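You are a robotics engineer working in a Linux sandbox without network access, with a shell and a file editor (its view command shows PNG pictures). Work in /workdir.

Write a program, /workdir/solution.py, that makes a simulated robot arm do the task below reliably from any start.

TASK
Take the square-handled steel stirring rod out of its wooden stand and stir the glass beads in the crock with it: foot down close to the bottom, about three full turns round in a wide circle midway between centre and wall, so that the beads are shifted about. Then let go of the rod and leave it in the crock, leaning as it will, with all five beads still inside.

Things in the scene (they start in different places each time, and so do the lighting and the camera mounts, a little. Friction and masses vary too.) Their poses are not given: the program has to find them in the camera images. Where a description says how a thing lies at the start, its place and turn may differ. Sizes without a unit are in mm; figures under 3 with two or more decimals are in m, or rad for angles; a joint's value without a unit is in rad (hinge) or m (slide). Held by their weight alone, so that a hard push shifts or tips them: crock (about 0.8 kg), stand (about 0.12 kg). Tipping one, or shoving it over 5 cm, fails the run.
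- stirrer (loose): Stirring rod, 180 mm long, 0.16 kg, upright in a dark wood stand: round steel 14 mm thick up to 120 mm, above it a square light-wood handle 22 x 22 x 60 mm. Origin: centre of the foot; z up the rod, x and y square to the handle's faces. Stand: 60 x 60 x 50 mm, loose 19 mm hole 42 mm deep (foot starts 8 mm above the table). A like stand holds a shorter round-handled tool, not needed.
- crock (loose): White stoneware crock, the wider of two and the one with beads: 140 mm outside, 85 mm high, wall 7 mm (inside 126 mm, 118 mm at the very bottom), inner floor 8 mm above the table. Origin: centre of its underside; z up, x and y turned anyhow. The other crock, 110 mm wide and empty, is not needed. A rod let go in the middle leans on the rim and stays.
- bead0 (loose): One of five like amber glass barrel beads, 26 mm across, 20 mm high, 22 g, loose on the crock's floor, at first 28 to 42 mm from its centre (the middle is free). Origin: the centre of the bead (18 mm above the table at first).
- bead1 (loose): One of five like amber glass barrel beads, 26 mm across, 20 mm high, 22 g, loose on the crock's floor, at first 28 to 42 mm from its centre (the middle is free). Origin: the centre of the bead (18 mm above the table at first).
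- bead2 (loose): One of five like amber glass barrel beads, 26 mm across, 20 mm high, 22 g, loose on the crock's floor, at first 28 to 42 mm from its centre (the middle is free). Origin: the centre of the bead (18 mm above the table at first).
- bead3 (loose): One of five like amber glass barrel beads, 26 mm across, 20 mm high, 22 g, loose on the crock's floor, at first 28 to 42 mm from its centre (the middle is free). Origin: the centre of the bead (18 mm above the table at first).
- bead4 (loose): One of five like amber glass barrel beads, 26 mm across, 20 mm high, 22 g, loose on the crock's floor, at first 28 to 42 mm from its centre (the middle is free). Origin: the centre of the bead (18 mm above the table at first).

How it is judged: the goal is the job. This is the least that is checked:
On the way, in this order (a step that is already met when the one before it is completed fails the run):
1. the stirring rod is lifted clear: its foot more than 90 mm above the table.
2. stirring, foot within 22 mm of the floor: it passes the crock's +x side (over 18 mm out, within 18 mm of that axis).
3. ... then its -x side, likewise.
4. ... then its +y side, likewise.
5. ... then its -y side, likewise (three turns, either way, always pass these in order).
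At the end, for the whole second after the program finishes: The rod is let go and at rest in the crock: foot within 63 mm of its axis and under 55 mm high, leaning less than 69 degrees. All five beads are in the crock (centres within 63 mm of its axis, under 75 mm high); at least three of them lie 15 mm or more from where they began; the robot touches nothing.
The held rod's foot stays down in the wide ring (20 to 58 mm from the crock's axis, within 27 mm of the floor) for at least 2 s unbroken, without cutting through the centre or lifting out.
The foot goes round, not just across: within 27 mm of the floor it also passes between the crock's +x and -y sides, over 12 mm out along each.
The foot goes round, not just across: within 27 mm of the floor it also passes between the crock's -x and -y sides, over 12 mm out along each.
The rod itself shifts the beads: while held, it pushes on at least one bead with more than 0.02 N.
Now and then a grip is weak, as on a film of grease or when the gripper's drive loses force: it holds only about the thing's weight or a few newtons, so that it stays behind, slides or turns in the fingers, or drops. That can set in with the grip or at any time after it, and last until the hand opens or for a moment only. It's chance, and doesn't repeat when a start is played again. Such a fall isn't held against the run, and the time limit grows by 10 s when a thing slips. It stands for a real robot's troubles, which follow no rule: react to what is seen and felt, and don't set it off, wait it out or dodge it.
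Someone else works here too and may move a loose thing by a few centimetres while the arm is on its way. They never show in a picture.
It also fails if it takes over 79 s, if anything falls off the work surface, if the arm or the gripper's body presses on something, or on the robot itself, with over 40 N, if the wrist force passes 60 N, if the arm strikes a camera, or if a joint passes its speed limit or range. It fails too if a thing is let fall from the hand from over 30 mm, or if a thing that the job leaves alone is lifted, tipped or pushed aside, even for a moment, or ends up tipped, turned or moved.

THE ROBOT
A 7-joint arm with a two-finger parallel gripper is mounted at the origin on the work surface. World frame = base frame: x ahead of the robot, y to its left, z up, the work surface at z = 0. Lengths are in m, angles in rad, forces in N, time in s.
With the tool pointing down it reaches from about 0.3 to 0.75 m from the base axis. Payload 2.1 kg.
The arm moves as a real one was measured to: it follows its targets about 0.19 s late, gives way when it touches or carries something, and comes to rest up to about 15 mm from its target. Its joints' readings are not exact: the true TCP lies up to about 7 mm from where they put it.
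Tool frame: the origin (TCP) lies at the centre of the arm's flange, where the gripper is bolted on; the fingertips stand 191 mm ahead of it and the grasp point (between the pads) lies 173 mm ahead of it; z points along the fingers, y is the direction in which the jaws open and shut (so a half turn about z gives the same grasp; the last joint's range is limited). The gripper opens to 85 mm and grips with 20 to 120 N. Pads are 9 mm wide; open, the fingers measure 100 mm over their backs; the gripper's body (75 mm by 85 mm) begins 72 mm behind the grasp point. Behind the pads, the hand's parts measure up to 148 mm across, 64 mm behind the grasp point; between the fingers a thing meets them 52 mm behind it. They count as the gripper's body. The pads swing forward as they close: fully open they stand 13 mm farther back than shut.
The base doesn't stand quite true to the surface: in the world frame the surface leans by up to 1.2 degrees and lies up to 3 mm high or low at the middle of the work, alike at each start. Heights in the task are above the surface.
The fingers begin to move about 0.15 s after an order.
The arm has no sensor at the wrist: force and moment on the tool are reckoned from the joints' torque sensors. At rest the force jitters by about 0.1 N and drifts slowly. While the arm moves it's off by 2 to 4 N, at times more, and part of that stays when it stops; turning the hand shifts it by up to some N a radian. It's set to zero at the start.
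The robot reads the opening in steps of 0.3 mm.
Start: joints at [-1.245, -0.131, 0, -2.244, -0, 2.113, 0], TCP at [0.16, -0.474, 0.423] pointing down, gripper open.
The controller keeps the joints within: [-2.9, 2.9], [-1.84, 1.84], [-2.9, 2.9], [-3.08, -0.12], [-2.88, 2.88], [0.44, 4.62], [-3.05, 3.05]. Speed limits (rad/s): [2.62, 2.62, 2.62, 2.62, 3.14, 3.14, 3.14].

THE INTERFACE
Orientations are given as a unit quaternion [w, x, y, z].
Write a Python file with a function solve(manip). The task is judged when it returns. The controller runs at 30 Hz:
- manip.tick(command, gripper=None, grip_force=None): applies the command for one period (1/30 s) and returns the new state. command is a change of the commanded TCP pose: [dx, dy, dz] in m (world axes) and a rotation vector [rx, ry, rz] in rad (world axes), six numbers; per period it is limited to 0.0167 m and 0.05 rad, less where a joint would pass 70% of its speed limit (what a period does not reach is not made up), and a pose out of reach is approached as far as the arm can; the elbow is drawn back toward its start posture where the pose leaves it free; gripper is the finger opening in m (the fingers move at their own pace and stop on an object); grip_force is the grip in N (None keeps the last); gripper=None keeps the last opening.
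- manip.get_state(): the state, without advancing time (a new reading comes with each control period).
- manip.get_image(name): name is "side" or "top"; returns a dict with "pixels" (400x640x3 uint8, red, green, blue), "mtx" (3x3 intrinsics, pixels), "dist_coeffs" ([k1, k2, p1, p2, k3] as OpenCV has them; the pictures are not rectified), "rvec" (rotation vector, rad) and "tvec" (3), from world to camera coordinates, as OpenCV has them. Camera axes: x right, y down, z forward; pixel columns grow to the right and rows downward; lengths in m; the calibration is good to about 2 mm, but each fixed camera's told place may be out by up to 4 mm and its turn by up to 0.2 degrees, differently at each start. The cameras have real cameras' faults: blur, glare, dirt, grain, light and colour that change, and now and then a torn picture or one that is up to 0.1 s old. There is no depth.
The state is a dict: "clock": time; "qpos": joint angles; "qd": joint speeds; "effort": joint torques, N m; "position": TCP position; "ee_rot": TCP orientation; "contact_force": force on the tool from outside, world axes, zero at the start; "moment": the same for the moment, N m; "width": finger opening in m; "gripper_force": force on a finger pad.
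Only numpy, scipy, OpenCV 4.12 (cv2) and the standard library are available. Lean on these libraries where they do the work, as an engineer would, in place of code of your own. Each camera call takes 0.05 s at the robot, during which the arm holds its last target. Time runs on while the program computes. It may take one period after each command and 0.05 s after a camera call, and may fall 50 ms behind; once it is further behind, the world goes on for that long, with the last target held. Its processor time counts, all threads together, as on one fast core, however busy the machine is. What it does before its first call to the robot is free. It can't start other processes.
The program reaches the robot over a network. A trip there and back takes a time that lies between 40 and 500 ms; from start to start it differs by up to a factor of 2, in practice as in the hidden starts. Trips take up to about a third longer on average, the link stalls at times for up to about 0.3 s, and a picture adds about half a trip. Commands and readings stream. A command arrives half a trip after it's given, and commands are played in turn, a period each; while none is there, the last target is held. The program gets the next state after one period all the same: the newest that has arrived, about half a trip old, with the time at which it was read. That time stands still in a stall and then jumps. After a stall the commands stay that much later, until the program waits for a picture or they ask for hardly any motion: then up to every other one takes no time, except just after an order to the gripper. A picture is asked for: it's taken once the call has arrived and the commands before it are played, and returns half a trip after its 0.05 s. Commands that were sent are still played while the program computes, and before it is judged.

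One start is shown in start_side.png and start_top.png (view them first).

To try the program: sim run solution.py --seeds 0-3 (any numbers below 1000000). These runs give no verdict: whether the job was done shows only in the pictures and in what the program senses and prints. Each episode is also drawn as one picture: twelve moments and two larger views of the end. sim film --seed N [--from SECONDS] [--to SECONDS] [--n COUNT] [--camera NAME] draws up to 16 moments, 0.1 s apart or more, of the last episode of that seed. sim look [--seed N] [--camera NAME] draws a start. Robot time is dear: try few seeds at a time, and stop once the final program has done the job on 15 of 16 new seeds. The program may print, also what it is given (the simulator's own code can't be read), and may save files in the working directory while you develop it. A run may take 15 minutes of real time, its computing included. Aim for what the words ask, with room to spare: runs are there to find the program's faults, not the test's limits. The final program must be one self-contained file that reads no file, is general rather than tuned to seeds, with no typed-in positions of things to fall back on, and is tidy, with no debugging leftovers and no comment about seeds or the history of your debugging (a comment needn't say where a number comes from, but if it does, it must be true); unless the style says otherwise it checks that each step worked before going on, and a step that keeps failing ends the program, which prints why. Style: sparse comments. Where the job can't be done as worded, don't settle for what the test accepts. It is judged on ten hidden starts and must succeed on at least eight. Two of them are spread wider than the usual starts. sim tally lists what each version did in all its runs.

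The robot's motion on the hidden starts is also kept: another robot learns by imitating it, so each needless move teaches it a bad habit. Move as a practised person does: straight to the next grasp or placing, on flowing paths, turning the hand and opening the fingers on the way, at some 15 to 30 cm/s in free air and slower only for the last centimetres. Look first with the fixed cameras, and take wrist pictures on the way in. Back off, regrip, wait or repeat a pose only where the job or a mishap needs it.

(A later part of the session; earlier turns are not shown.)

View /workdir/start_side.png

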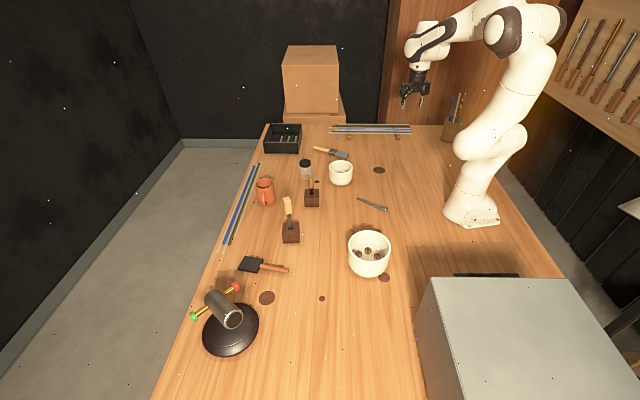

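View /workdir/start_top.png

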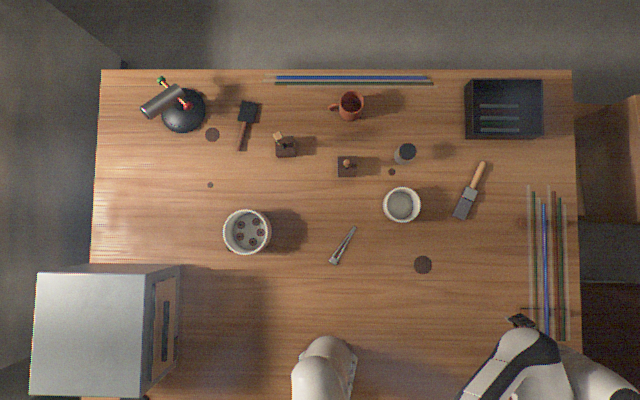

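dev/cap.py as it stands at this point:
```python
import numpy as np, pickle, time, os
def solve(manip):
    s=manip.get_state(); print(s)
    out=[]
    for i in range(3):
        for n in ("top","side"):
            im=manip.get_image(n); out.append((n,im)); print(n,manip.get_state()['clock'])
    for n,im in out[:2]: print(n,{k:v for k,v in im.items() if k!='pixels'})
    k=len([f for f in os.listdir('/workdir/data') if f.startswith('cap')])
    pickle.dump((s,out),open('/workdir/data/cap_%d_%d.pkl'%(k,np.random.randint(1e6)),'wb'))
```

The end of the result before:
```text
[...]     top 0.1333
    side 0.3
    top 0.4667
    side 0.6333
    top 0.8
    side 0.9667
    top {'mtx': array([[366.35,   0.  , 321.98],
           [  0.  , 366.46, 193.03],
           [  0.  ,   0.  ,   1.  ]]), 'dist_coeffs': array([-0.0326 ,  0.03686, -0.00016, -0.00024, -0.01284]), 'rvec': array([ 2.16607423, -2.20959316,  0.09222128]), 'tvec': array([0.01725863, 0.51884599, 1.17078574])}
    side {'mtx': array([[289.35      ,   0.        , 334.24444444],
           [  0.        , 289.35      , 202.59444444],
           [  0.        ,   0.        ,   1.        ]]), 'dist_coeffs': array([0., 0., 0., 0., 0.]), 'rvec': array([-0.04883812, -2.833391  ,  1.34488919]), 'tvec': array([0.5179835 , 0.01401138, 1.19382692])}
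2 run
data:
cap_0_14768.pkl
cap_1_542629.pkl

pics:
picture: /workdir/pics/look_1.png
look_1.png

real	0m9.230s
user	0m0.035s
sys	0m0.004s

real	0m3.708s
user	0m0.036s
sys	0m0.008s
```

```bash
cd /workdir; cat > dev/v.py <<'E'
import pickle,cv2,numpy as np,glob
for k,f in enumerate(sorted(glob.glob('data/cap*'))):
    s,o=pickle.load(open(f,'rb'))
    for n,im in o[:2]:
        R=cv2.Rodrigues(im['rvec'])[0]; print(n,-R.T@im['tvec'])
    t=o[0][1]['pixels'][90:290,190:460]; sd=o[1][1]['pixels'][120:320,210:480]
    cv2.imwrite(f'/tmp/v{k}.png',cv2.resize(np.hstack([t,sd]),None,fx=3.5,fy=3.5,interpolation=cv2.INTER_CUBIC)[...,::-1])
E
python3 dev/v.py; python3 -c "
import cv2;print(cv2.imread('pics/look_1.png').shape)"
```

View /workdir/pics/look_1.png

View /tmp/v0.png

View /tmp/v1.png

```text
top [0.43043145 0.01922878 1.20606687]
side [0.52802247 0.90244298 0.77492896]
top [0.44545977 0.00919064 1.18351361]
side [0.52850898 0.8877685  0.76089341]
(400, 640, 3)
```

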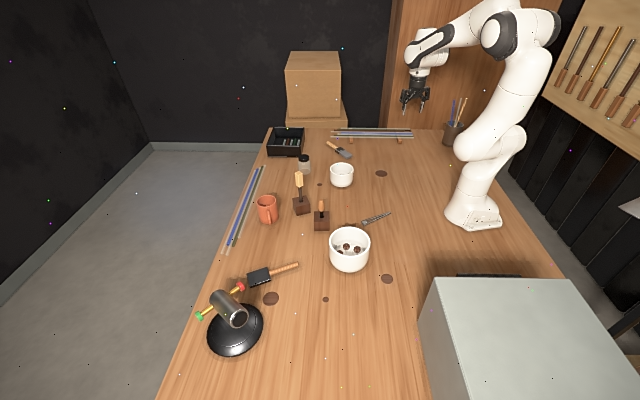

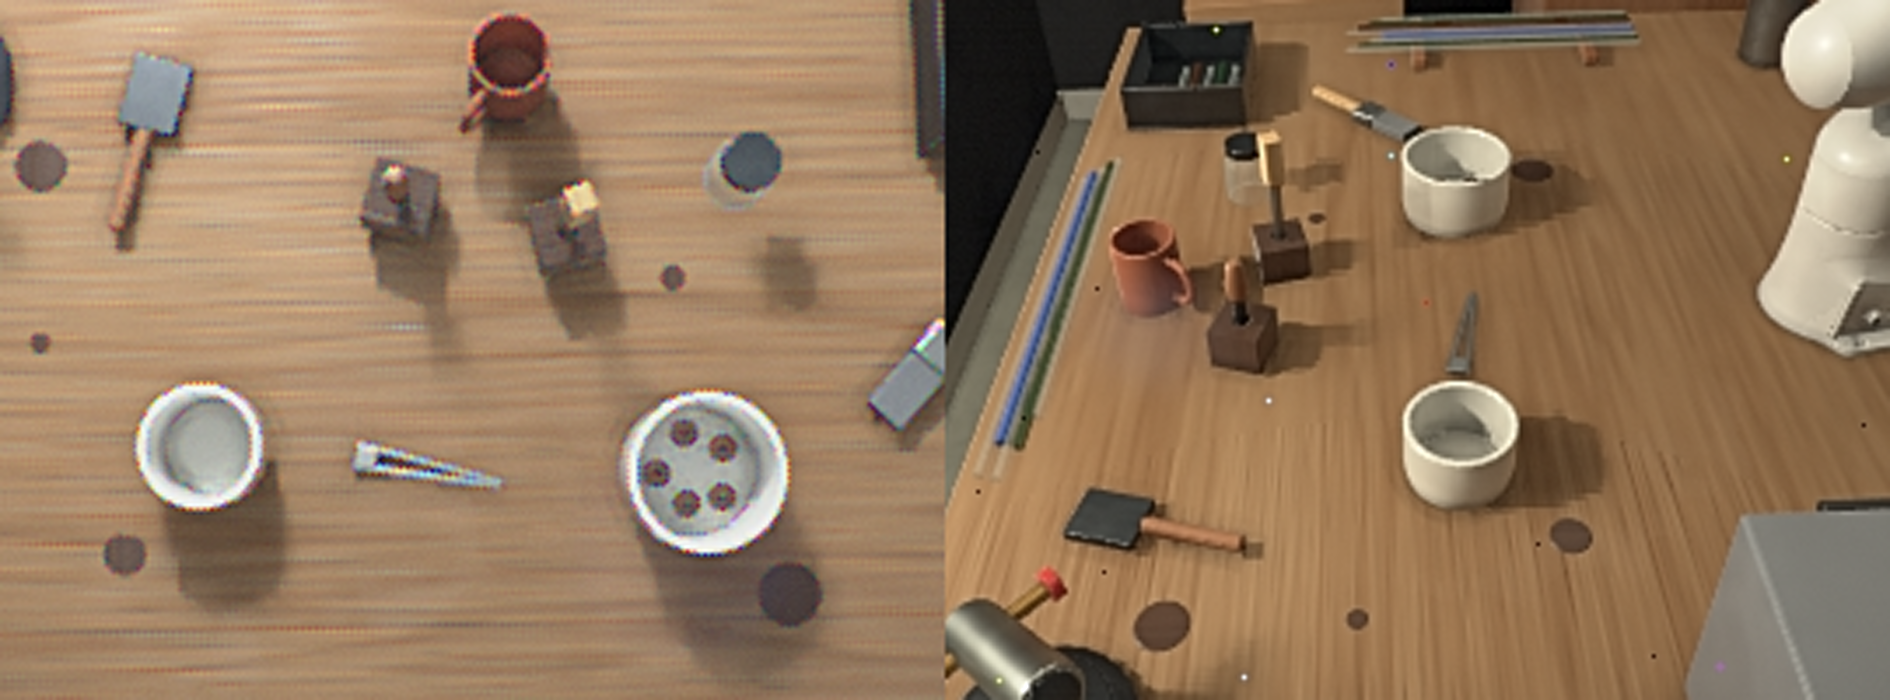

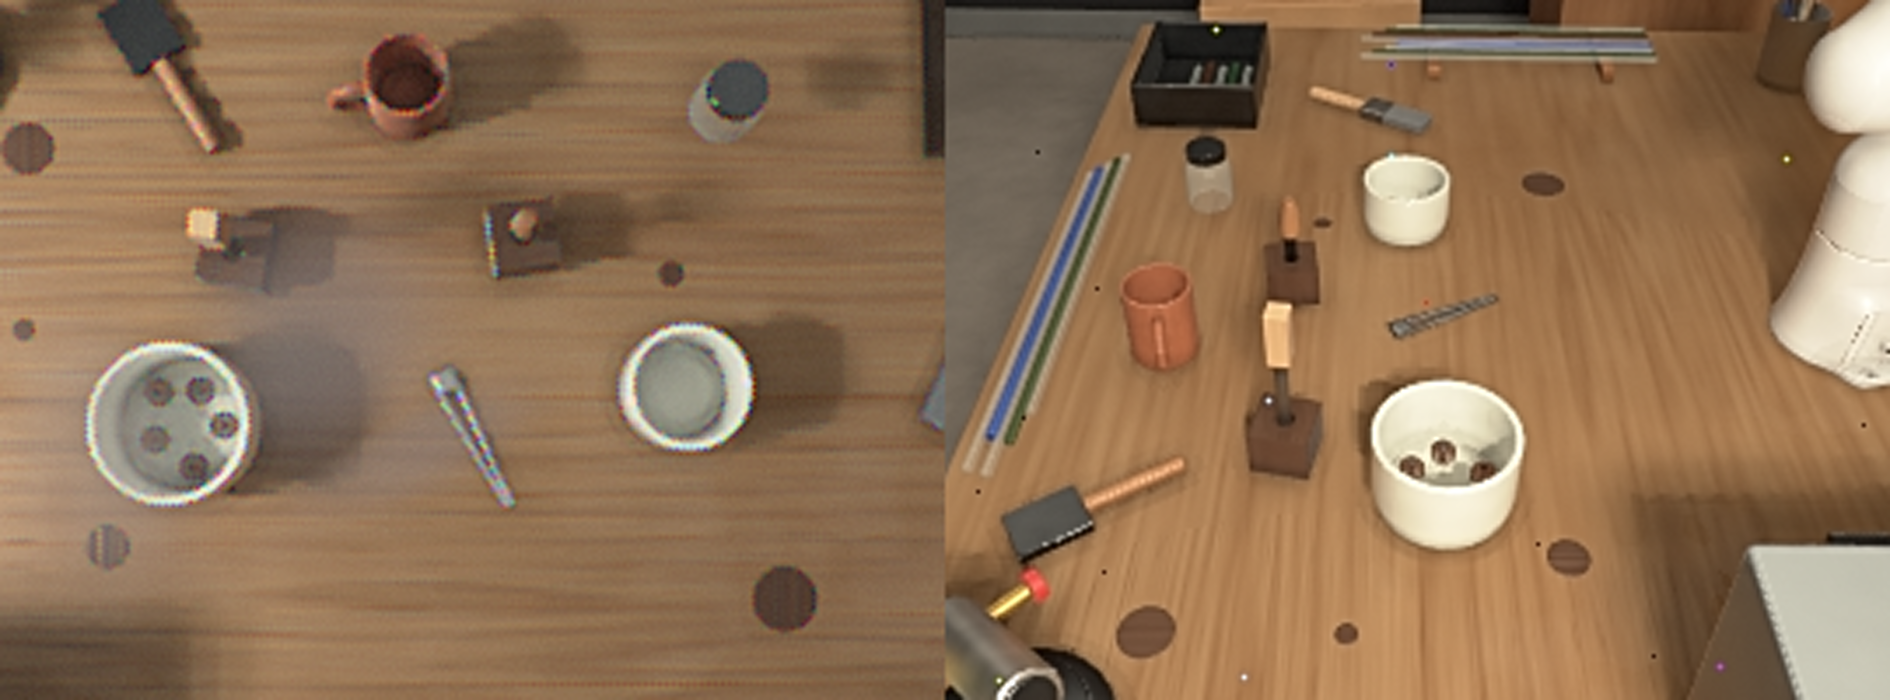

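```bash
cd /workdir; for s in $(seq 3 14); do sim look --seed $s --camera top; done | tail -1; ls pics; python3 - <<'E'
import cv2,numpy as np
ims=[cv2.imread(f'pics/look_{i}.png')[50:330,100:560] for i in range(2,14)]
cv2.imwrite('/tmp/m.png',np.vstack([np.hstack(ims[i:i+4]) for i in (0,4,8)]))
E
```

View /tmp/m.png

```text
picture: /workdir/pics/look_13.png
look_1.png
look_10.png
look_11.png
look_12.png
look_13.png
look_2.png
look_3.png
look_4.png
look_5.png
look_6.png
look_7.png
look_8.png
look_9.png
```

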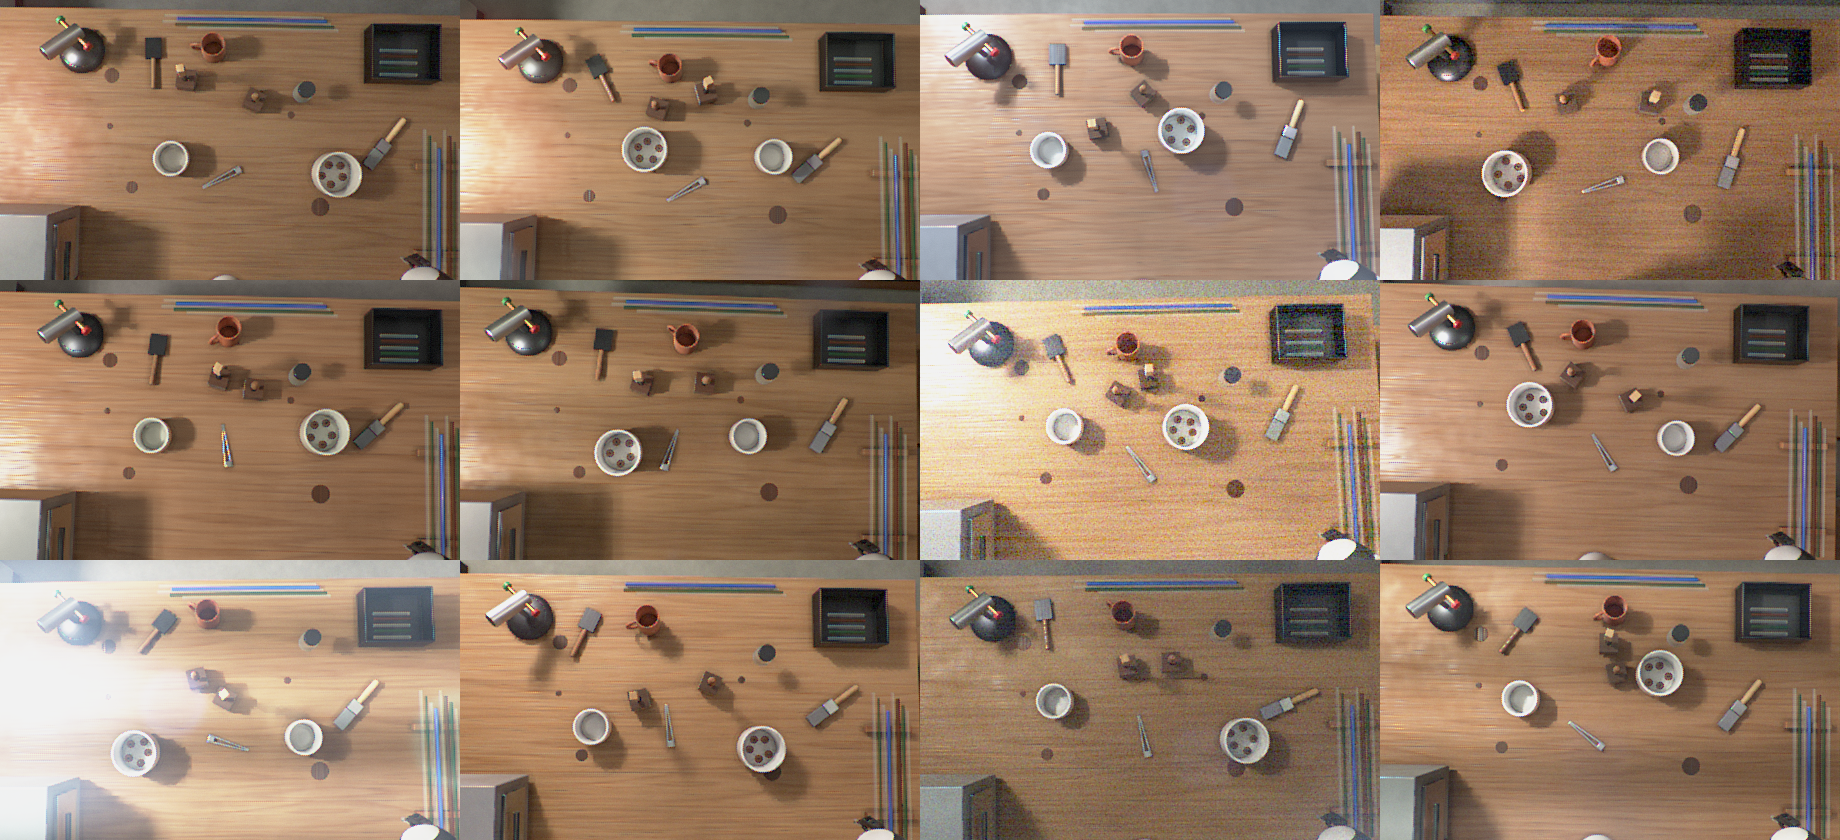

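```bash
cd /workdir; rm data/*; cat > dev/cap.py <<'E'
import numpy as np, pickle
def solve(manip):
    s=manip.get_state()
    out=[(n,manip.get_image(n)) for n in ("top","side","top","side")]
    tag='%08d'%int(abs(out[0][1]['tvec'][0])*1e9%1e8)
    pickle.dump((s,out),open('/workdir/data/c%s.pkl'%tag,'wb'))
    print('TAG',tag,manip.get_state()['clock'])
E
sim run dev/cap.py --seeds 0-29 > /tmp/o.txt; python3 - <<'E'
import re,os
t=open('/tmp/o.txt').read()
for s,tag,c in re.findall(r'seed (\d+):.*?TAG (\d+) (\S+)',t,re.S):
    os.rename(f'data/c{tag}.pkl',f'data/cap{int(s):03d}.pkl'); print(s,c,end='; ')
import pickle,cv2,numpy as np,glob
ims=[pickle.load(open(f,'rb'))[1][1][1]['pixels'][130:310,220:450,::-1] for f in sorted(glob.glob('data/cap*'))]
cv2.imwrite('/tmp/m.png',cv2.resize(np.vstack([np.hstack(ims[i:i+6]) for i in range(0,30,6)]),None,fx=1.4,fy=1.4))
E
```

View /tmp/m.png

```text
0 0.55; 1 0.6333; 2 0.4667; 3 0.55; 4 0.55; 5 0.4917; 6 0.6417; 7 0.5417; 8 0.4583; 9 0.4333; 10 0.4833; 11 0.4833; 12 0.5417; 13 0.4917; 14 0.5333; 15 0.625; 16 0.525; 17 0.5667; 18 0.6167; 19 0.45; 20 0.575; 21 0.6333; 22 0.6333; 23 0.4667; 24 0.625; 25 0.475; 26 0.5083; 27 0.475; 28 0.4333; 29 0.4417;
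```

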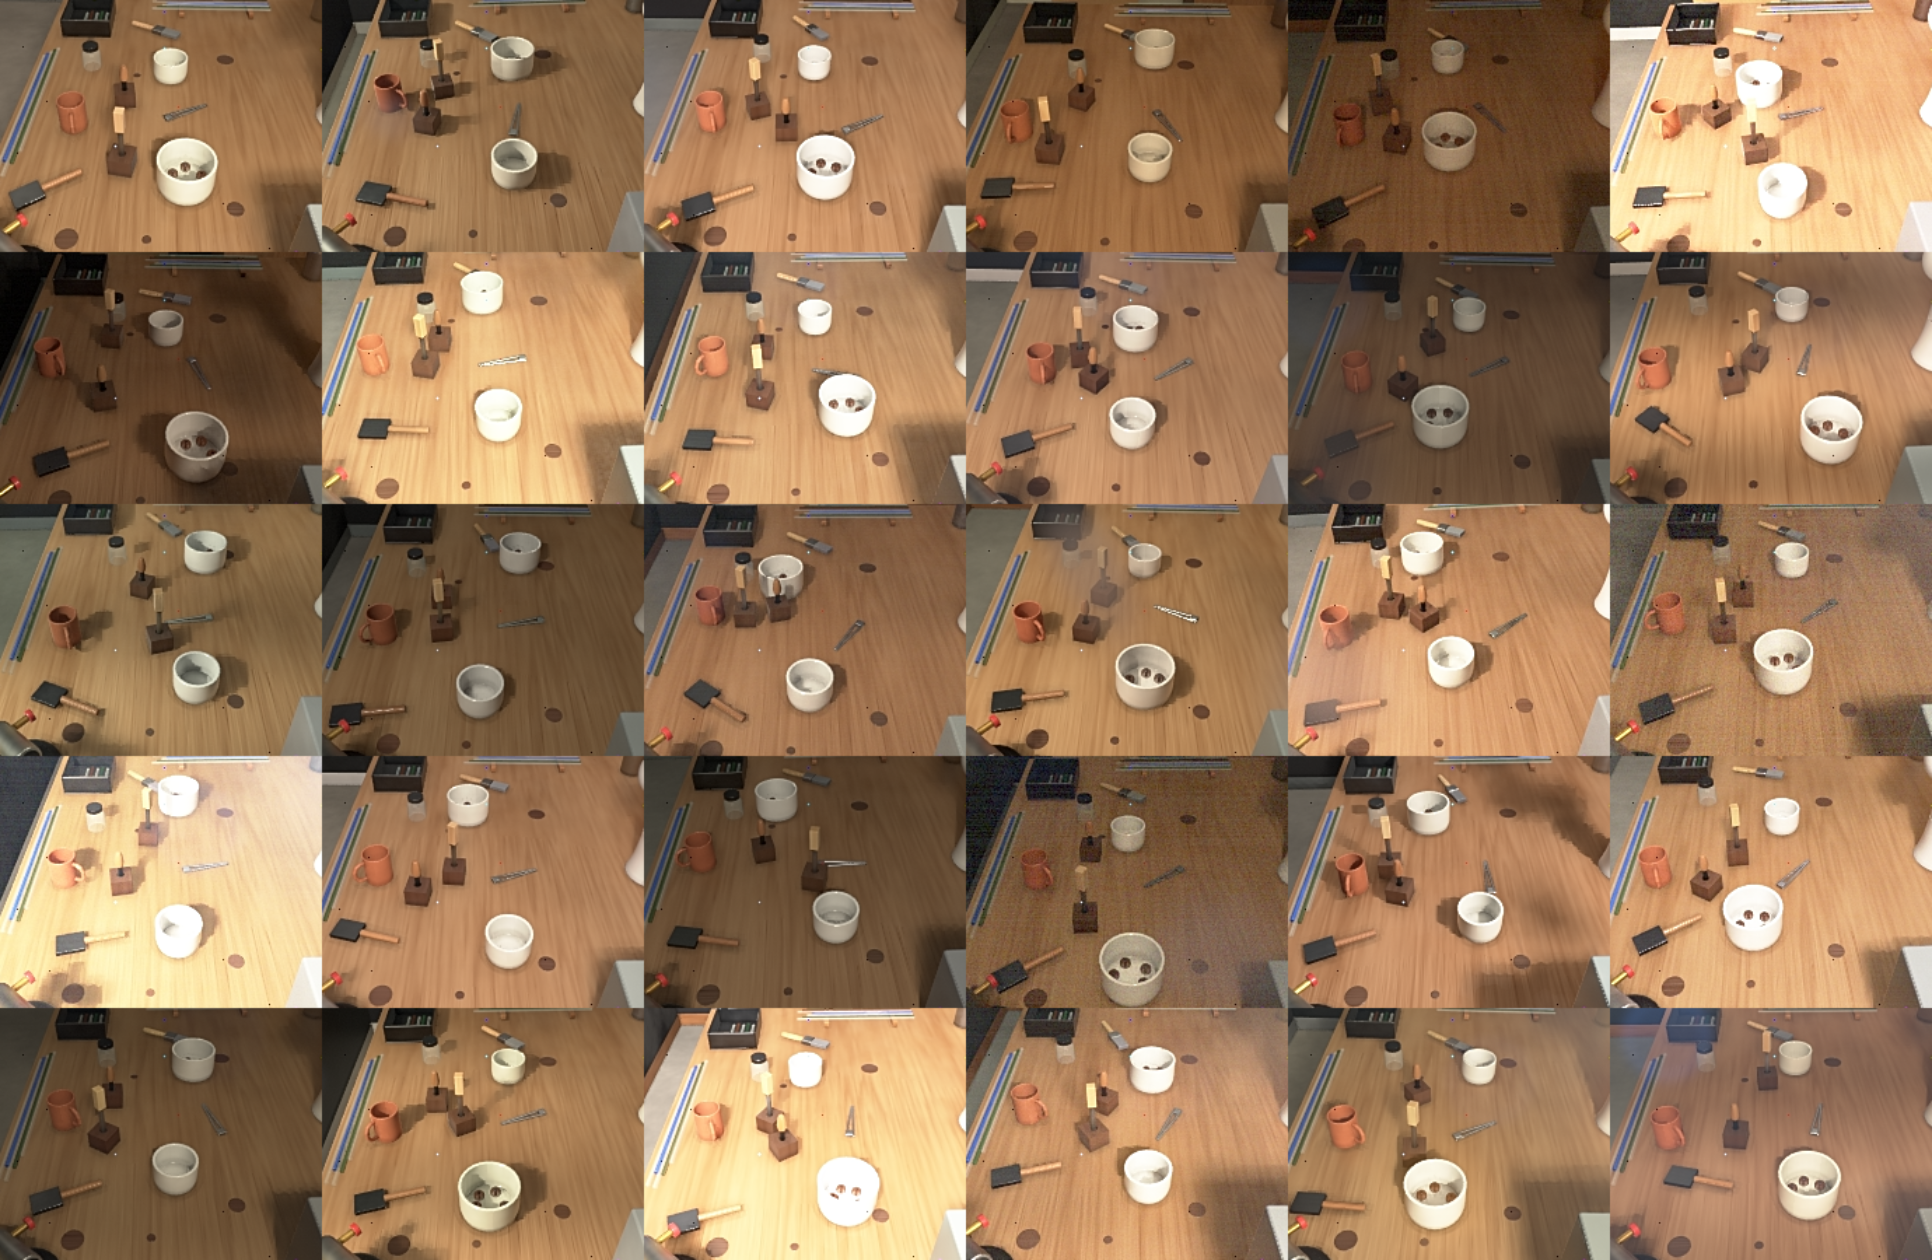

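```bash
cd /workdir; cat > dev/vis.py <<'E'
import itertools
import cv2
import numpy as np
from scipy.spatial.transform import Rotation

UP = np.array([0.0, 0.0, 1.0], np.float32)

def unit(v):
    return v / (np.sqrt((v * v).sum(-1, keepdims=True)) + 1e-9)

class View:
    def __init__(self, shot):
        self.R = cv2.Rodrigues(np.asarray(shot["rvec"], float))[0].astype(np.float32)
        self.t = np.asarray(shot["tvec"], np.float32).ravel()
        self.K = np.asarray(shot["mtx"], np.float32)
        self.dist = np.asarray(shot["dist_coeffs"], np.float32).ravel()
        self.eye = -self.R.T @ self.t
        rgb = shot["pixels"]
        if self.dist.any():
            rgb = cv2.undistort(rgb, self.K, self.dist)
        self.rgb=rgb
        ground = cv2.resize(cv2.medianBlur(cv2.resize(rgb, None, fx=0.25, fy=0.25, interpolation=cv2.INTER_AREA), 21), rgb.shape[1::-1])
        self.img = cv2.GaussianBlur(cv2.log(rgb.astype(np.float32) + 25), (0, 0), 0.7) - cv2.log(ground.astype(np.float32) + 25)
        self.P = self.K @ np.c_[self.R, self.t]

    def project(self, p):
        q = p.reshape(-1, 3).astype(np.float32) @ self.P[:, :3].T + self.P[:, 3]
        return (q[:, :2] / q[:, 2:]).reshape(p.shape[:-1] + (2,))

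    def sample(self, plane, p):
        return cv2.remap(plane, self.project(p), None, cv2.INTER_LINEAR, borderMode=cv2.BORDER_REPLICATE)
E
cat > dev/z.py <<'E'
import pickle,cv2,numpy as np,glob,sys
sys.path.insert(0,'dev')
from vis import *
rows=[]
for f in sorted(glob.glob('data/cap*'))[:12]:
    s,o=pickle.load(open(f,'rb'))
    a=View(o[0][1]);b=View(o[1][1])
    rows.append(np.hstack([np.clip(a.img[100:280,190:460]*200+128,0,255),np.clip(b.img[130:310,220:450]*200+128,0,255)]).astype(np.uint8))
cv2.imwrite('/tmp/m.png',cv2.resize(np.vstack([np.hstack(rows[i:i+3]) for i in range(0,12,3)]),None,fx=1.3,fy=1.3)[...,::-1])
E
python3 dev/z.py
```

View /tmp/m.png

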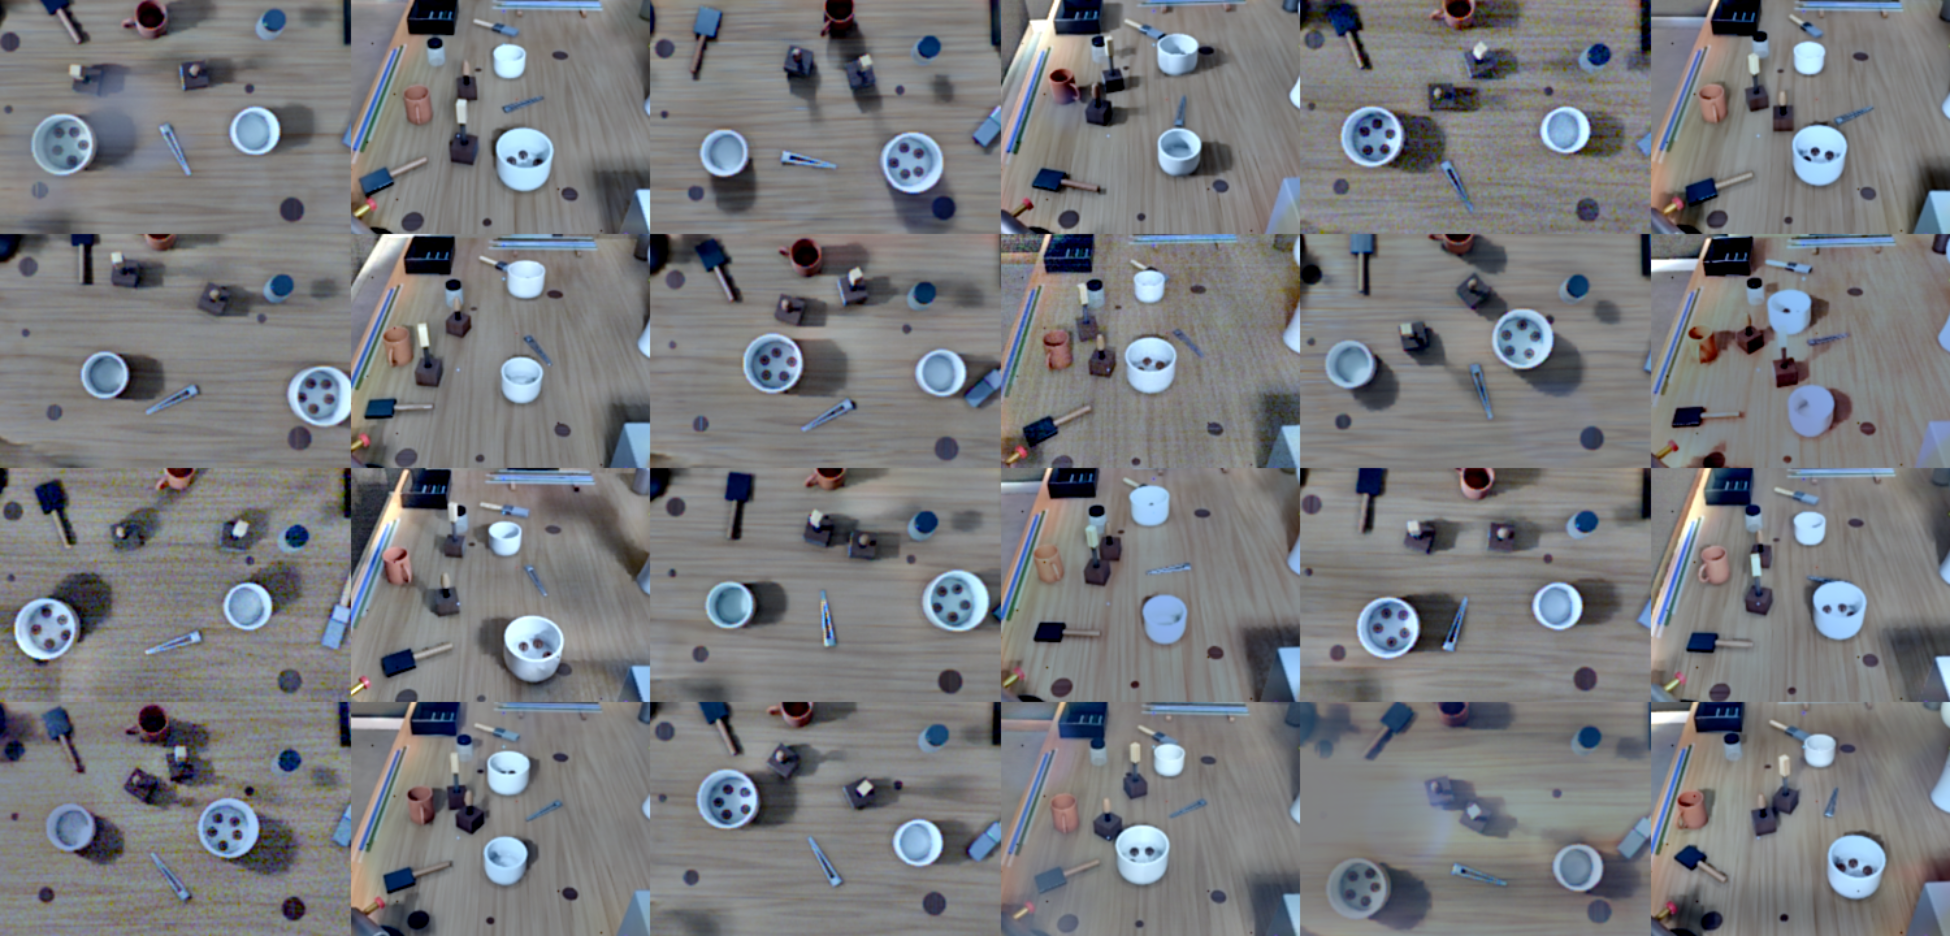

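```bash
cd /workdir; cat > dev/vis.py <<'E'
import itertools
import cv2
import numpy as np
from scipy.spatial.transform import Rotation
F=np.float32
UP = np.array([0.0, 0.0, 1.0])

def unit(v):
    return v / (np.sqrt(np.einsum('...i,...i', v, v))[..., None] + 1e-9)

def yawed(a):
    return Rotation.from_rotvec(np.multiply.outer(a, UP)).as_matrix()

class View:
    def __init__(self, shot):
        R = cv2.Rodrigues(np.asarray(shot["rvec"], float))[0]
        t = np.ravel(shot["tvec"])
        K = np.asarray(shot["mtx"], float)
        self.eye = -R.T @ t
        self.P = (K @ np.c_[R, t]).astype(F)
        rgb = shot["pixels"]
        if np.any(shot["dist_coeffs"]):
            rgb = cv2.undistort(rgb, K, np.asarray(shot["dist_coeffs"]))
        self.rgb=rgb
        small = cv2.resize(rgb, None, fx=0.25, fy=0.25, interpolation=cv2.INTER_AREA)
        ground = cv2.resize(cv2.medianBlur(small, 21), rgb.shape[1::-1])
        r, g, b = cv2.split(cv2.GaussianBlur(rgb.astype(F) + 20, (0, 0), 0.7) / (ground.astype(F) + 20))
        self.white = b - 0.4 * r
        self.light = 0.2 * r + 0.45 * g + 0.35 * b
        self.dark = -0.55 * r - 0.45 * g

    def project(self, p):
        q = p.reshape(-1, 3).astype(F) @ self.P[:, :3].T + self.P[:, 3]
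        return (q[:, :2] / q[:, 2:]).reshape(p.shape[:-1] + (2,))

    def sample(self, plane, p):
        return cv2.remap(plane, self.project(p), None, cv2.INTER_LINEAR, borderMode=cv2.BORDER_REPLICATE)

    def contrast(self, plane, outline, shift=0.0, gap=0.003):
        p, n, w = outline
        p = p + np.reshape(shift, (-1, 1, 3)) if np.ndim(shift) else p
        d = self.sample(plane, p - gap * n) - self.sample(plane, p + gap * n)
        return (np.arcsinh(d / 0.08) * w).sum(-1)

def box_outline(eye, centre, R, size, n=4):
    half = np.array(size) / 2
    ray = unit(eye - centre)
    near = np.sign(np.einsum("nij,ni->nj", R, ray)) * half
    ps, ns, ws = [], [], []
    along = (np.arange(n) + 0.5) / n * 2 - 1
    for k in range(3):
        i, j = (k + 1) % 3, (k + 2) % 3
        corner = R[..., i] * near[:, i, None] - R[..., j] * near[:, j, None]
        normal = np.cross(R[..., k], ray)
        length = np.linalg.norm(normal, axis=-1) * size[k]
        normal = unit(normal) * np.sign((normal * corner).sum(-1, keepdims=True))
        for s in (1, -1):
            ps.append((centre + s * corner)[:, None] + R[:, None, :, k] * (along * half[k])[:, None])
            ns.append(np.repeat(s * normal[:, None], n, 1))
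            ws.append(np.repeat(length[:, None] / n, n, 1))
    return np.hstack(ps), np.hstack(ns), np.hstack(ws)

def shaft_outline(eye, foot, axis, lo, hi, n=8, radius=0.007):
    normal = np.cross(axis, unit(eye - foot))
    sine = np.linalg.norm(normal, axis=-1)
    normal = unit(normal)[:, None]
    h = lo + (np.arange(n) + 0.5) / n * (hi - lo)
    line = foot[:, None] + axis[:, None] * h[:, None]
    w = sine[:, None] * (hi - lo) / n * ((0.12 - h) * sine[:, None] > 0.012 * np.sqrt(np.maximum(1 - sine[:, None] ** 2,0)))
    normal = np.repeat(normal, n, 1)
    return np.hstack([line + radius * normal, line - radius * normal]), np.hstack([normal, -normal]), np.hstack([w, w])

def crock_outline(eye, base, n=48):
    a = np.arange(n) * 2 * np.pi / n
    out = np.c_[np.cos(a), np.sin(a), 0 * a]
    rim = base[:, None] + 0.070 * out + 0.084 * UP
    facing = ((eye - rim) * out).sum(-1) > 0
    p = np.where(facing[..., None], rim - 0.076 * UP, rim)
    normal = np.cross(np.cross(UP, out), unit(eye - p))
    w = np.linalg.norm(normal, axis=-1) * 0.44 / n
    normal = unit(normal) * np.sign((normal * out).sum(-1, keepdims=True))
    return p, normal, w

def grid(*axes):
    return np.stack(np.meshgrid(*axes, indexing="ij"), -1).reshape(-1, len(axes))

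def climb(score, x, step, rounds=5):
    moves = grid(*[[0, -1, 1]] * len(x))
    x, step = np.array(x, float), np.array(step, float)
    for _ in range(rounds):
        for _ in range(4):
            s = score(x + moves * step)
            k = s.argmax()
            x = x + moves[k] * step
            if k == 0:
                break
        step = step / 2
    return x, s[k]

def on_table(xy):
    return np.c_[xy[:, :2], np.zeros(len(xy))]

def crock_score(v, xy, gap=0.003):
    return v.contrast(v.white, crock_outline(v.eye, on_table(xy)), gap=gap)

def stand_parts(v, x, gap=0.003):
    base = on_table(x); R = yawed(x[:, 2])
    return (v.contrast(v.dark, box_outline(v.eye, base + 0.025 * UP, R, (0.06, 0.06, 0.05)), gap=gap),
            v.contrast(v.light, box_outline(v.eye, base + 0.158 * UP, R, (0.022, 0.022, 0.06)), gap=gap),
            v.contrast(v.dark, shaft_outline(v.eye, base + 0.008 * UP, R[..., 2], 0.07, 0.12), gap=gap))
def stand_score(v,x,gap=0.003):
    a,b,c=stand_parts(v,x,gap); return 0.5*a+b+c
E
cat > dev/t1.py <<'E'
import pickle,cv2,numpy as np,glob,sys,time
sys.path.insert(0,'dev')
from vis import *
np.set_printoptions(precision=1,suppress=True,linewidth=200)
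xs=np.arange(.28,.78,.006); ys=np.arange(-.42,.42,.006); G=grid(xs,ys)
res=[];tiles=[]
for f in sorted(glob.glob('data/cap*')):
    s,o=pickle.load(open(f,'rb'))
    t0=time.time()
    V=[View(o[0][1]),View(o[1][1])]
    t1=time.time()
    m=sum(cv2.dilate(crock_score(v,G,.005).reshape(len(xs),-1),np.ones((2,2))) for v in V)
    c=G[m.argmax()]; m2=m.ravel()[np.linalg.norm(G-c,axis=1)>.06].max()
    cs=[climb(lambda x:crock_score(v,x),c,[.004,.004]) for v in V]
    ms=sum(cv2.dilate(stand_score(v,np.c_[G,np.zeros(len(G))],.005).reshape(len(xs),-1),np.ones((2,2))) for v in V)
    r=G[ms.argmax()]; ms2=ms.ravel()[np.linalg.norm(G-r,axis=1)>.04].max()
    t2=time.time()
    rs=[max((climb(lambda x:stand_score(v,x),[*r,a],[.004,.004,.2]) for a in(0,.52,1.05)),key=lambda z:z[1]) for v in V]
    hy=max((climb(lambda x:stand_parts(V[0],x)[1],[*rs[0][0][:2],a],[.002,.002,.2]) for a in(0,.52,1.05)),key=lambda z:z[1])[0]
    sy=max((climb(lambda x:stand_parts(V[0],x)[0],[*rs[0][0][:2],a],[.002,.002,.2]) for a in(0,.52,1.05)),key=lambda z:z[1])[0]
    print(f[-7:-4],'crock',cs[0][0]*1e3,(cs[1][0]-cs[0][0])*1e3,'%.2f %.2f | %.2f %.2f'%(m.max(),m2,cs[0][1],cs[1][1]),' rod',rs[0][0][:2]*1e3,(rs[1][0]-rs[0][0])[:2]*1e3,'%.2f %.2f | %.2f %.2f'%(ms.max(),ms2,rs[0][1],rs[1][1]),np.degrees([rs[0][0][2],rs[1][0][2],hy[2],sy[2]])%90,(hy-sy)[:2]*1e3,'t %.2f %.2f'%(t1-t0,t2-t1))
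    res.append([*cs[0][0],*cs[1][0],*rs[0][0][:2],*rs[1][0][:2]])
    row=[]
    for v,(x,_) in zip(V,rs):
        b=on_table(x[None]);R=yawed(x[None,2])
        u=v.project(b+.09*UP)[0].astype(int)-[18,28]
        im=cv2.resize(v.rgb[u[1]:u[1]+56,u[0]:u[0]+36],None,fx=4,fy=4,interpolation=cv2.INTER_CUBIC)
        for ol in (box_outline(v.eye,b+.025*UP,R,(.06,.06,.05)),box_outline(v.eye,b+.158*UP,R,(.022,.022,.06))):
            for p in v.project(ol[0])[0]: cv2.circle(im,tuple(((p-u+.5)*4).astype(int).tolist()),1,(0,255,0),-1)
        row.append(im)
    tiles.append(np.hstack(row))
np.save('/tmp/res.npy',res)
cv2.imwrite('/tmp/m.png',np.vstack([np.hstack(tiles[i:i+6]) for i in range(0,30,6)])[...,::-1])
E
OMP_NUM_THREADS=1 python3 dev/t1.py
```

View /tmp/m.png

```text
000 crock [465.8 251.5] [-5.2 -3.3] 2.15 0.76 | 0.80 1.09  rod [618.5 199.8] [-3.   0.5] 1.00 0.41 | 0.26 0.66 [65.9 78.3 74.9 61.3] [6.2 4.6] t 0.03 0.64
001 crock [ 414.  -206.5] [  2. -12.] 2.09 0.77 | 1.12 0.79  rod [636.  -88.7] [  5.  -10.5] 0.77 0.50 | 0.24 0.47 [12.2  7.2 26.9  9. ] [17.6  4.8] t 0.02 0.59
002 crock [480.  235.8] [1.  1.8] 2.44 0.71 | 1.18 1.11  rod [672.5 -13.5] [-0.5  1.2] 1.01 0.51 | 0.30 0.67 [49.1 25.8 52.3 75.7] [2.9 1.4] t 0.02 0.53
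003 crock [ 411. -341.] [-2.3 -9. ] 2.16 0.66 | 1.12 0.79  rod [702.8 147.5] [ 1.2 -2.5] 1.06 0.41 | 0.29 0.69 [ 7.9 87.9 17.2  6.9] [3.4 3.5] t 0.01 0.51
004 crock [501.5 131.8] [2.  1.3] 2.40 0.72 | 1.16 1.00  rod [693.  -55.7] [ 1.8 -2.3] 0.96 0.37 | 0.28 0.58 [57.7 11.7 40.8 11.5] [10.5 11. ] t 0.01 0.51
005 crock [ 545.5 -122.5] [ 1.2 -3.8] 2.08 0.76 | 1.14 0.75  rod [556.8 142. ] [ 1.  -0.8] 0.61 0.38 | 0.25 0.39 [14.3  8.6  9.3 15.5] [3.9 4.1] t 0.02 0.45
006 crock [425.3 289.8] [2.2 1.7] 2.19 0.75 | 1.00 1.04  rod [ 652.5 -154.2] [ 1.5 -5.3] 0.99 0.53 | 0.34 0.65 [61.4 78.5 71.6 78.5] [-6.6  8.1] t 0.01 0.43
007 crock [ 495.3 -300. ] [ 2.3 -4.5] 2.19 0.71 | 1.10 0.81  rod [661.3  34.5] [ 3.5 -1.8] 0.95 0.47 | 0.31 0.59 [85.9 73.8 68.   8.6] [-0.6  6. ] t 0.01 0.43
008 crock [419.5 186.8] [-2.2 -7.3] 2.52 0.79 | 1.26 1.03  rod [641.8 124.5] [-2.3 -6.3] 0.99 0.44 | 0.30 0.65 [ 9.  77.3 13.1 50.1] [5.6 6.1] t 0.01 0.47
009 crock [ 508.8 -133.5] [-2.2  6.5] 2.27 0.71 | 1.20 0.85  rod [669.8 -19.7] [-1.8  7.5] 1.01 0.34 | 0.37 0.57 [ 9.6  7.6  0.  10. ] [3.  3.6] t 0.01 0.43
010 crock [548.3 221.8] [-3.   2.5] 2.33 0.75 | 1.09 1.00  rod [573.3 -98.7] [-0.2  3.3] 0.89 0.34 | 0.33 0.62 [52.3 26.9 47.7 30.1] [-0.9  8.3] t 0.02 0.44
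011 crock [362.3 292.5] [ 7.7 -5. ] 1.68 0.60 | 0.40 1.06  rod [536.8  12. ] [ 5.8 -6.2] 0.74 0.35 | 0.23 0.60 [41.3 59.2 33.7 67.1] [-3.4 -2. ] t 0.01 0.45
012 crock [ 378.  -249.5] [ 4.2 -9.8] 2.20 0.80 | 1.17 0.82  rod [532.5 138.3] [-0.2 -4.5] 0.79 0.43 | 0.26 0.53 [10.5 14.   6.9 11.9] [-1.  -1.3] t 0.02 0.48
013 crock [ 395.5 -315.7] [-4.3 -9.2] 2.09 0.83 | 1.03 0.82  rod [634.8  56.5] [-2.8 -3.3] 0.80 0.39 | 0.23 0.58 [13.3 11.9 22.4 86.4] [16.2  4. ] t 0.01 0.51
014 crock [ 593.8 -179.7] [  3.2 -10.5] 2.16 0.87 | 1.22 0.73  rod [688.5 -15.2] [ 6.3 -7.5] 0.84 0.45 | 0.28 0.48 [81.8  8.3 74.2 83.1] [9.1 3.3] t 0.01 0.50
015 crock [483.8 259.3] [-2.8 -4. ] 2.12 0.64 | 0.97 0.93  rod [602.3 -82. ] [ 1.5 -1. ] 0.58 0.53 | 0.30 0.26 [68.5 87.9 64.5 69.9] [2.5 0.9] t 0.02 0.51
016 crock [ 569.  -284.2] [  5.8 -10.2] 2.18 0.82 | 1.15 0.84  rod [662. -38.] [ 8.5 -6.3] 0.90 0.40 | 0.33 0.50 [73.1  2.1 72.8 74.2] [0.8 2.6] t 0.01 0.56
017 crock [490. 218.] [  4.  -10.8] 2.34 0.82 | 1.16 1.03  rod [640.3  82. ] [  6.  -10.3] 1.03 0.45 | 0.29 0.67 [ 2.4  4.3 12.6  1.1] [0.5 0.9] t 0.01 0.49
018 crock [ 464.3 -342.7] [0.3 0.8] 1.94 0.67 | 1.13 0.57  rod [ 564.5 -142.5] [1.5 3. ] 0.79 0.40 | 0.28 0.48 [54.1 86.8 62.  31.9] [ 6.1 -5.7] t 0.01 0.50
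019 crock [ 544.  -284.7] [  0.5 -13.7] 2.14 0.81 | 1.12 0.82  rod [577.  34.] [ 3.  -8.2] 0.93 0.39 | 0.35 0.53 [84.5 85.  64.2 88.3] [-0.6  3.5] t 0.02 0.43
020 crock [ 584.3 -295.7] [ 3.5 -6.5] 2.25 0.84 | 1.16 0.86  rod [475.5  76.8] [ 2.5 -4.5] 0.88 0.43 | 0.20 0.64 [51.6 75.7 75.7 89.3] [-6.   5.4] t 0.01 0.42
021 crock [514.8 364. ] [-7.5 -5.5] 1.96 0.81 | 0.81 0.90  rod [627.  190.8] [-6.  -0.5] 0.95 0.63 | 0.28 0.55 [ 1.9  2.6 52.3  4.3] [0.4 3.9] t 0.01 0.43
022 crock [ 574. -247.] [-2.5 -3.7] 2.26 0.83 | 1.19 0.83  rod [678.  -2.] [ 0.5 -0.3] 0.95 0.48 | 0.33 0.56 [16.  89.  10.3 82.4] [-2.4 -9.8] t 0.02 0.53
023 crock [544.3 248. ] [-3.  -2.3] 2.23 0.78 | 1.00 1.00  rod [590.8 -14.2] [-2.  -1.5] 0.99 0.38 | 0.32 0.64 [ 9.   4.5 16.9  8.8] [-0.9  2.5] t 0.01 0.42
024 crock [ 402.  -224.2] [  3.2 -17.5] 2.14 0.78 | 1.20 0.82  rod [667.5 114. ] [ 6.  -9.8] 0.96 0.57 | 0.32 0.73 [53.7 57.3 40.1 54.4] [-2.1  4.8] t 0.01 0.43
025 crock [516.3 305.5] [2.  0.5] 2.07 0.75 | 0.85 1.02  rod [588.   30.5] [ 2.5 -0.8] 0.88 0.52 | 0.29 0.56 [25.5 19.1 89.3 22.9] [3.5 4.4] t 0.01 0.42
026 crock [423.3 285.5] [ 6.8 -2.2] 2.18 0.79 | 1.01 0.89  rod [624.5   8.3] [ 5.5 -3. ] 0.61 0.40 | 0.28 0.40 [56.3 53.7 47.  65.2] [-5.6  3.5] t 0.01 0.43
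027 crock [ 438.5 -178.5] [-7.3  3.8] 2.37 0.78 | 1.29 0.88  rod [600.5 104.3] [-4.   3.3] 0.82 0.41 | 0.26 0.53 [16.5 25.8  9.3 23.6] [4.  8.4] t 0.01 0.44
028 crock [527.8 307. ] [ 2. -2.] 2.13 0.71 | 0.86 1.10  rod [585.8 164. ] [ 2.8 -1.8] 0.71 0.40 | 0.21 0.52 [59.2 88.8 70.2 52.8] [ 3.  15.5] t 0.01 0.45
029 crock [436.  274.5] [-2.   1.5] 2.14 0.70 | 0.96 0.95  rod [ 528.  -169.7] [-3.2 -0.3] 0.92 0.41 | 0.34 0.51 [89.5  6.2 75.2  5. ] [ 0.5 -5.8] t 0.01 0.49
```

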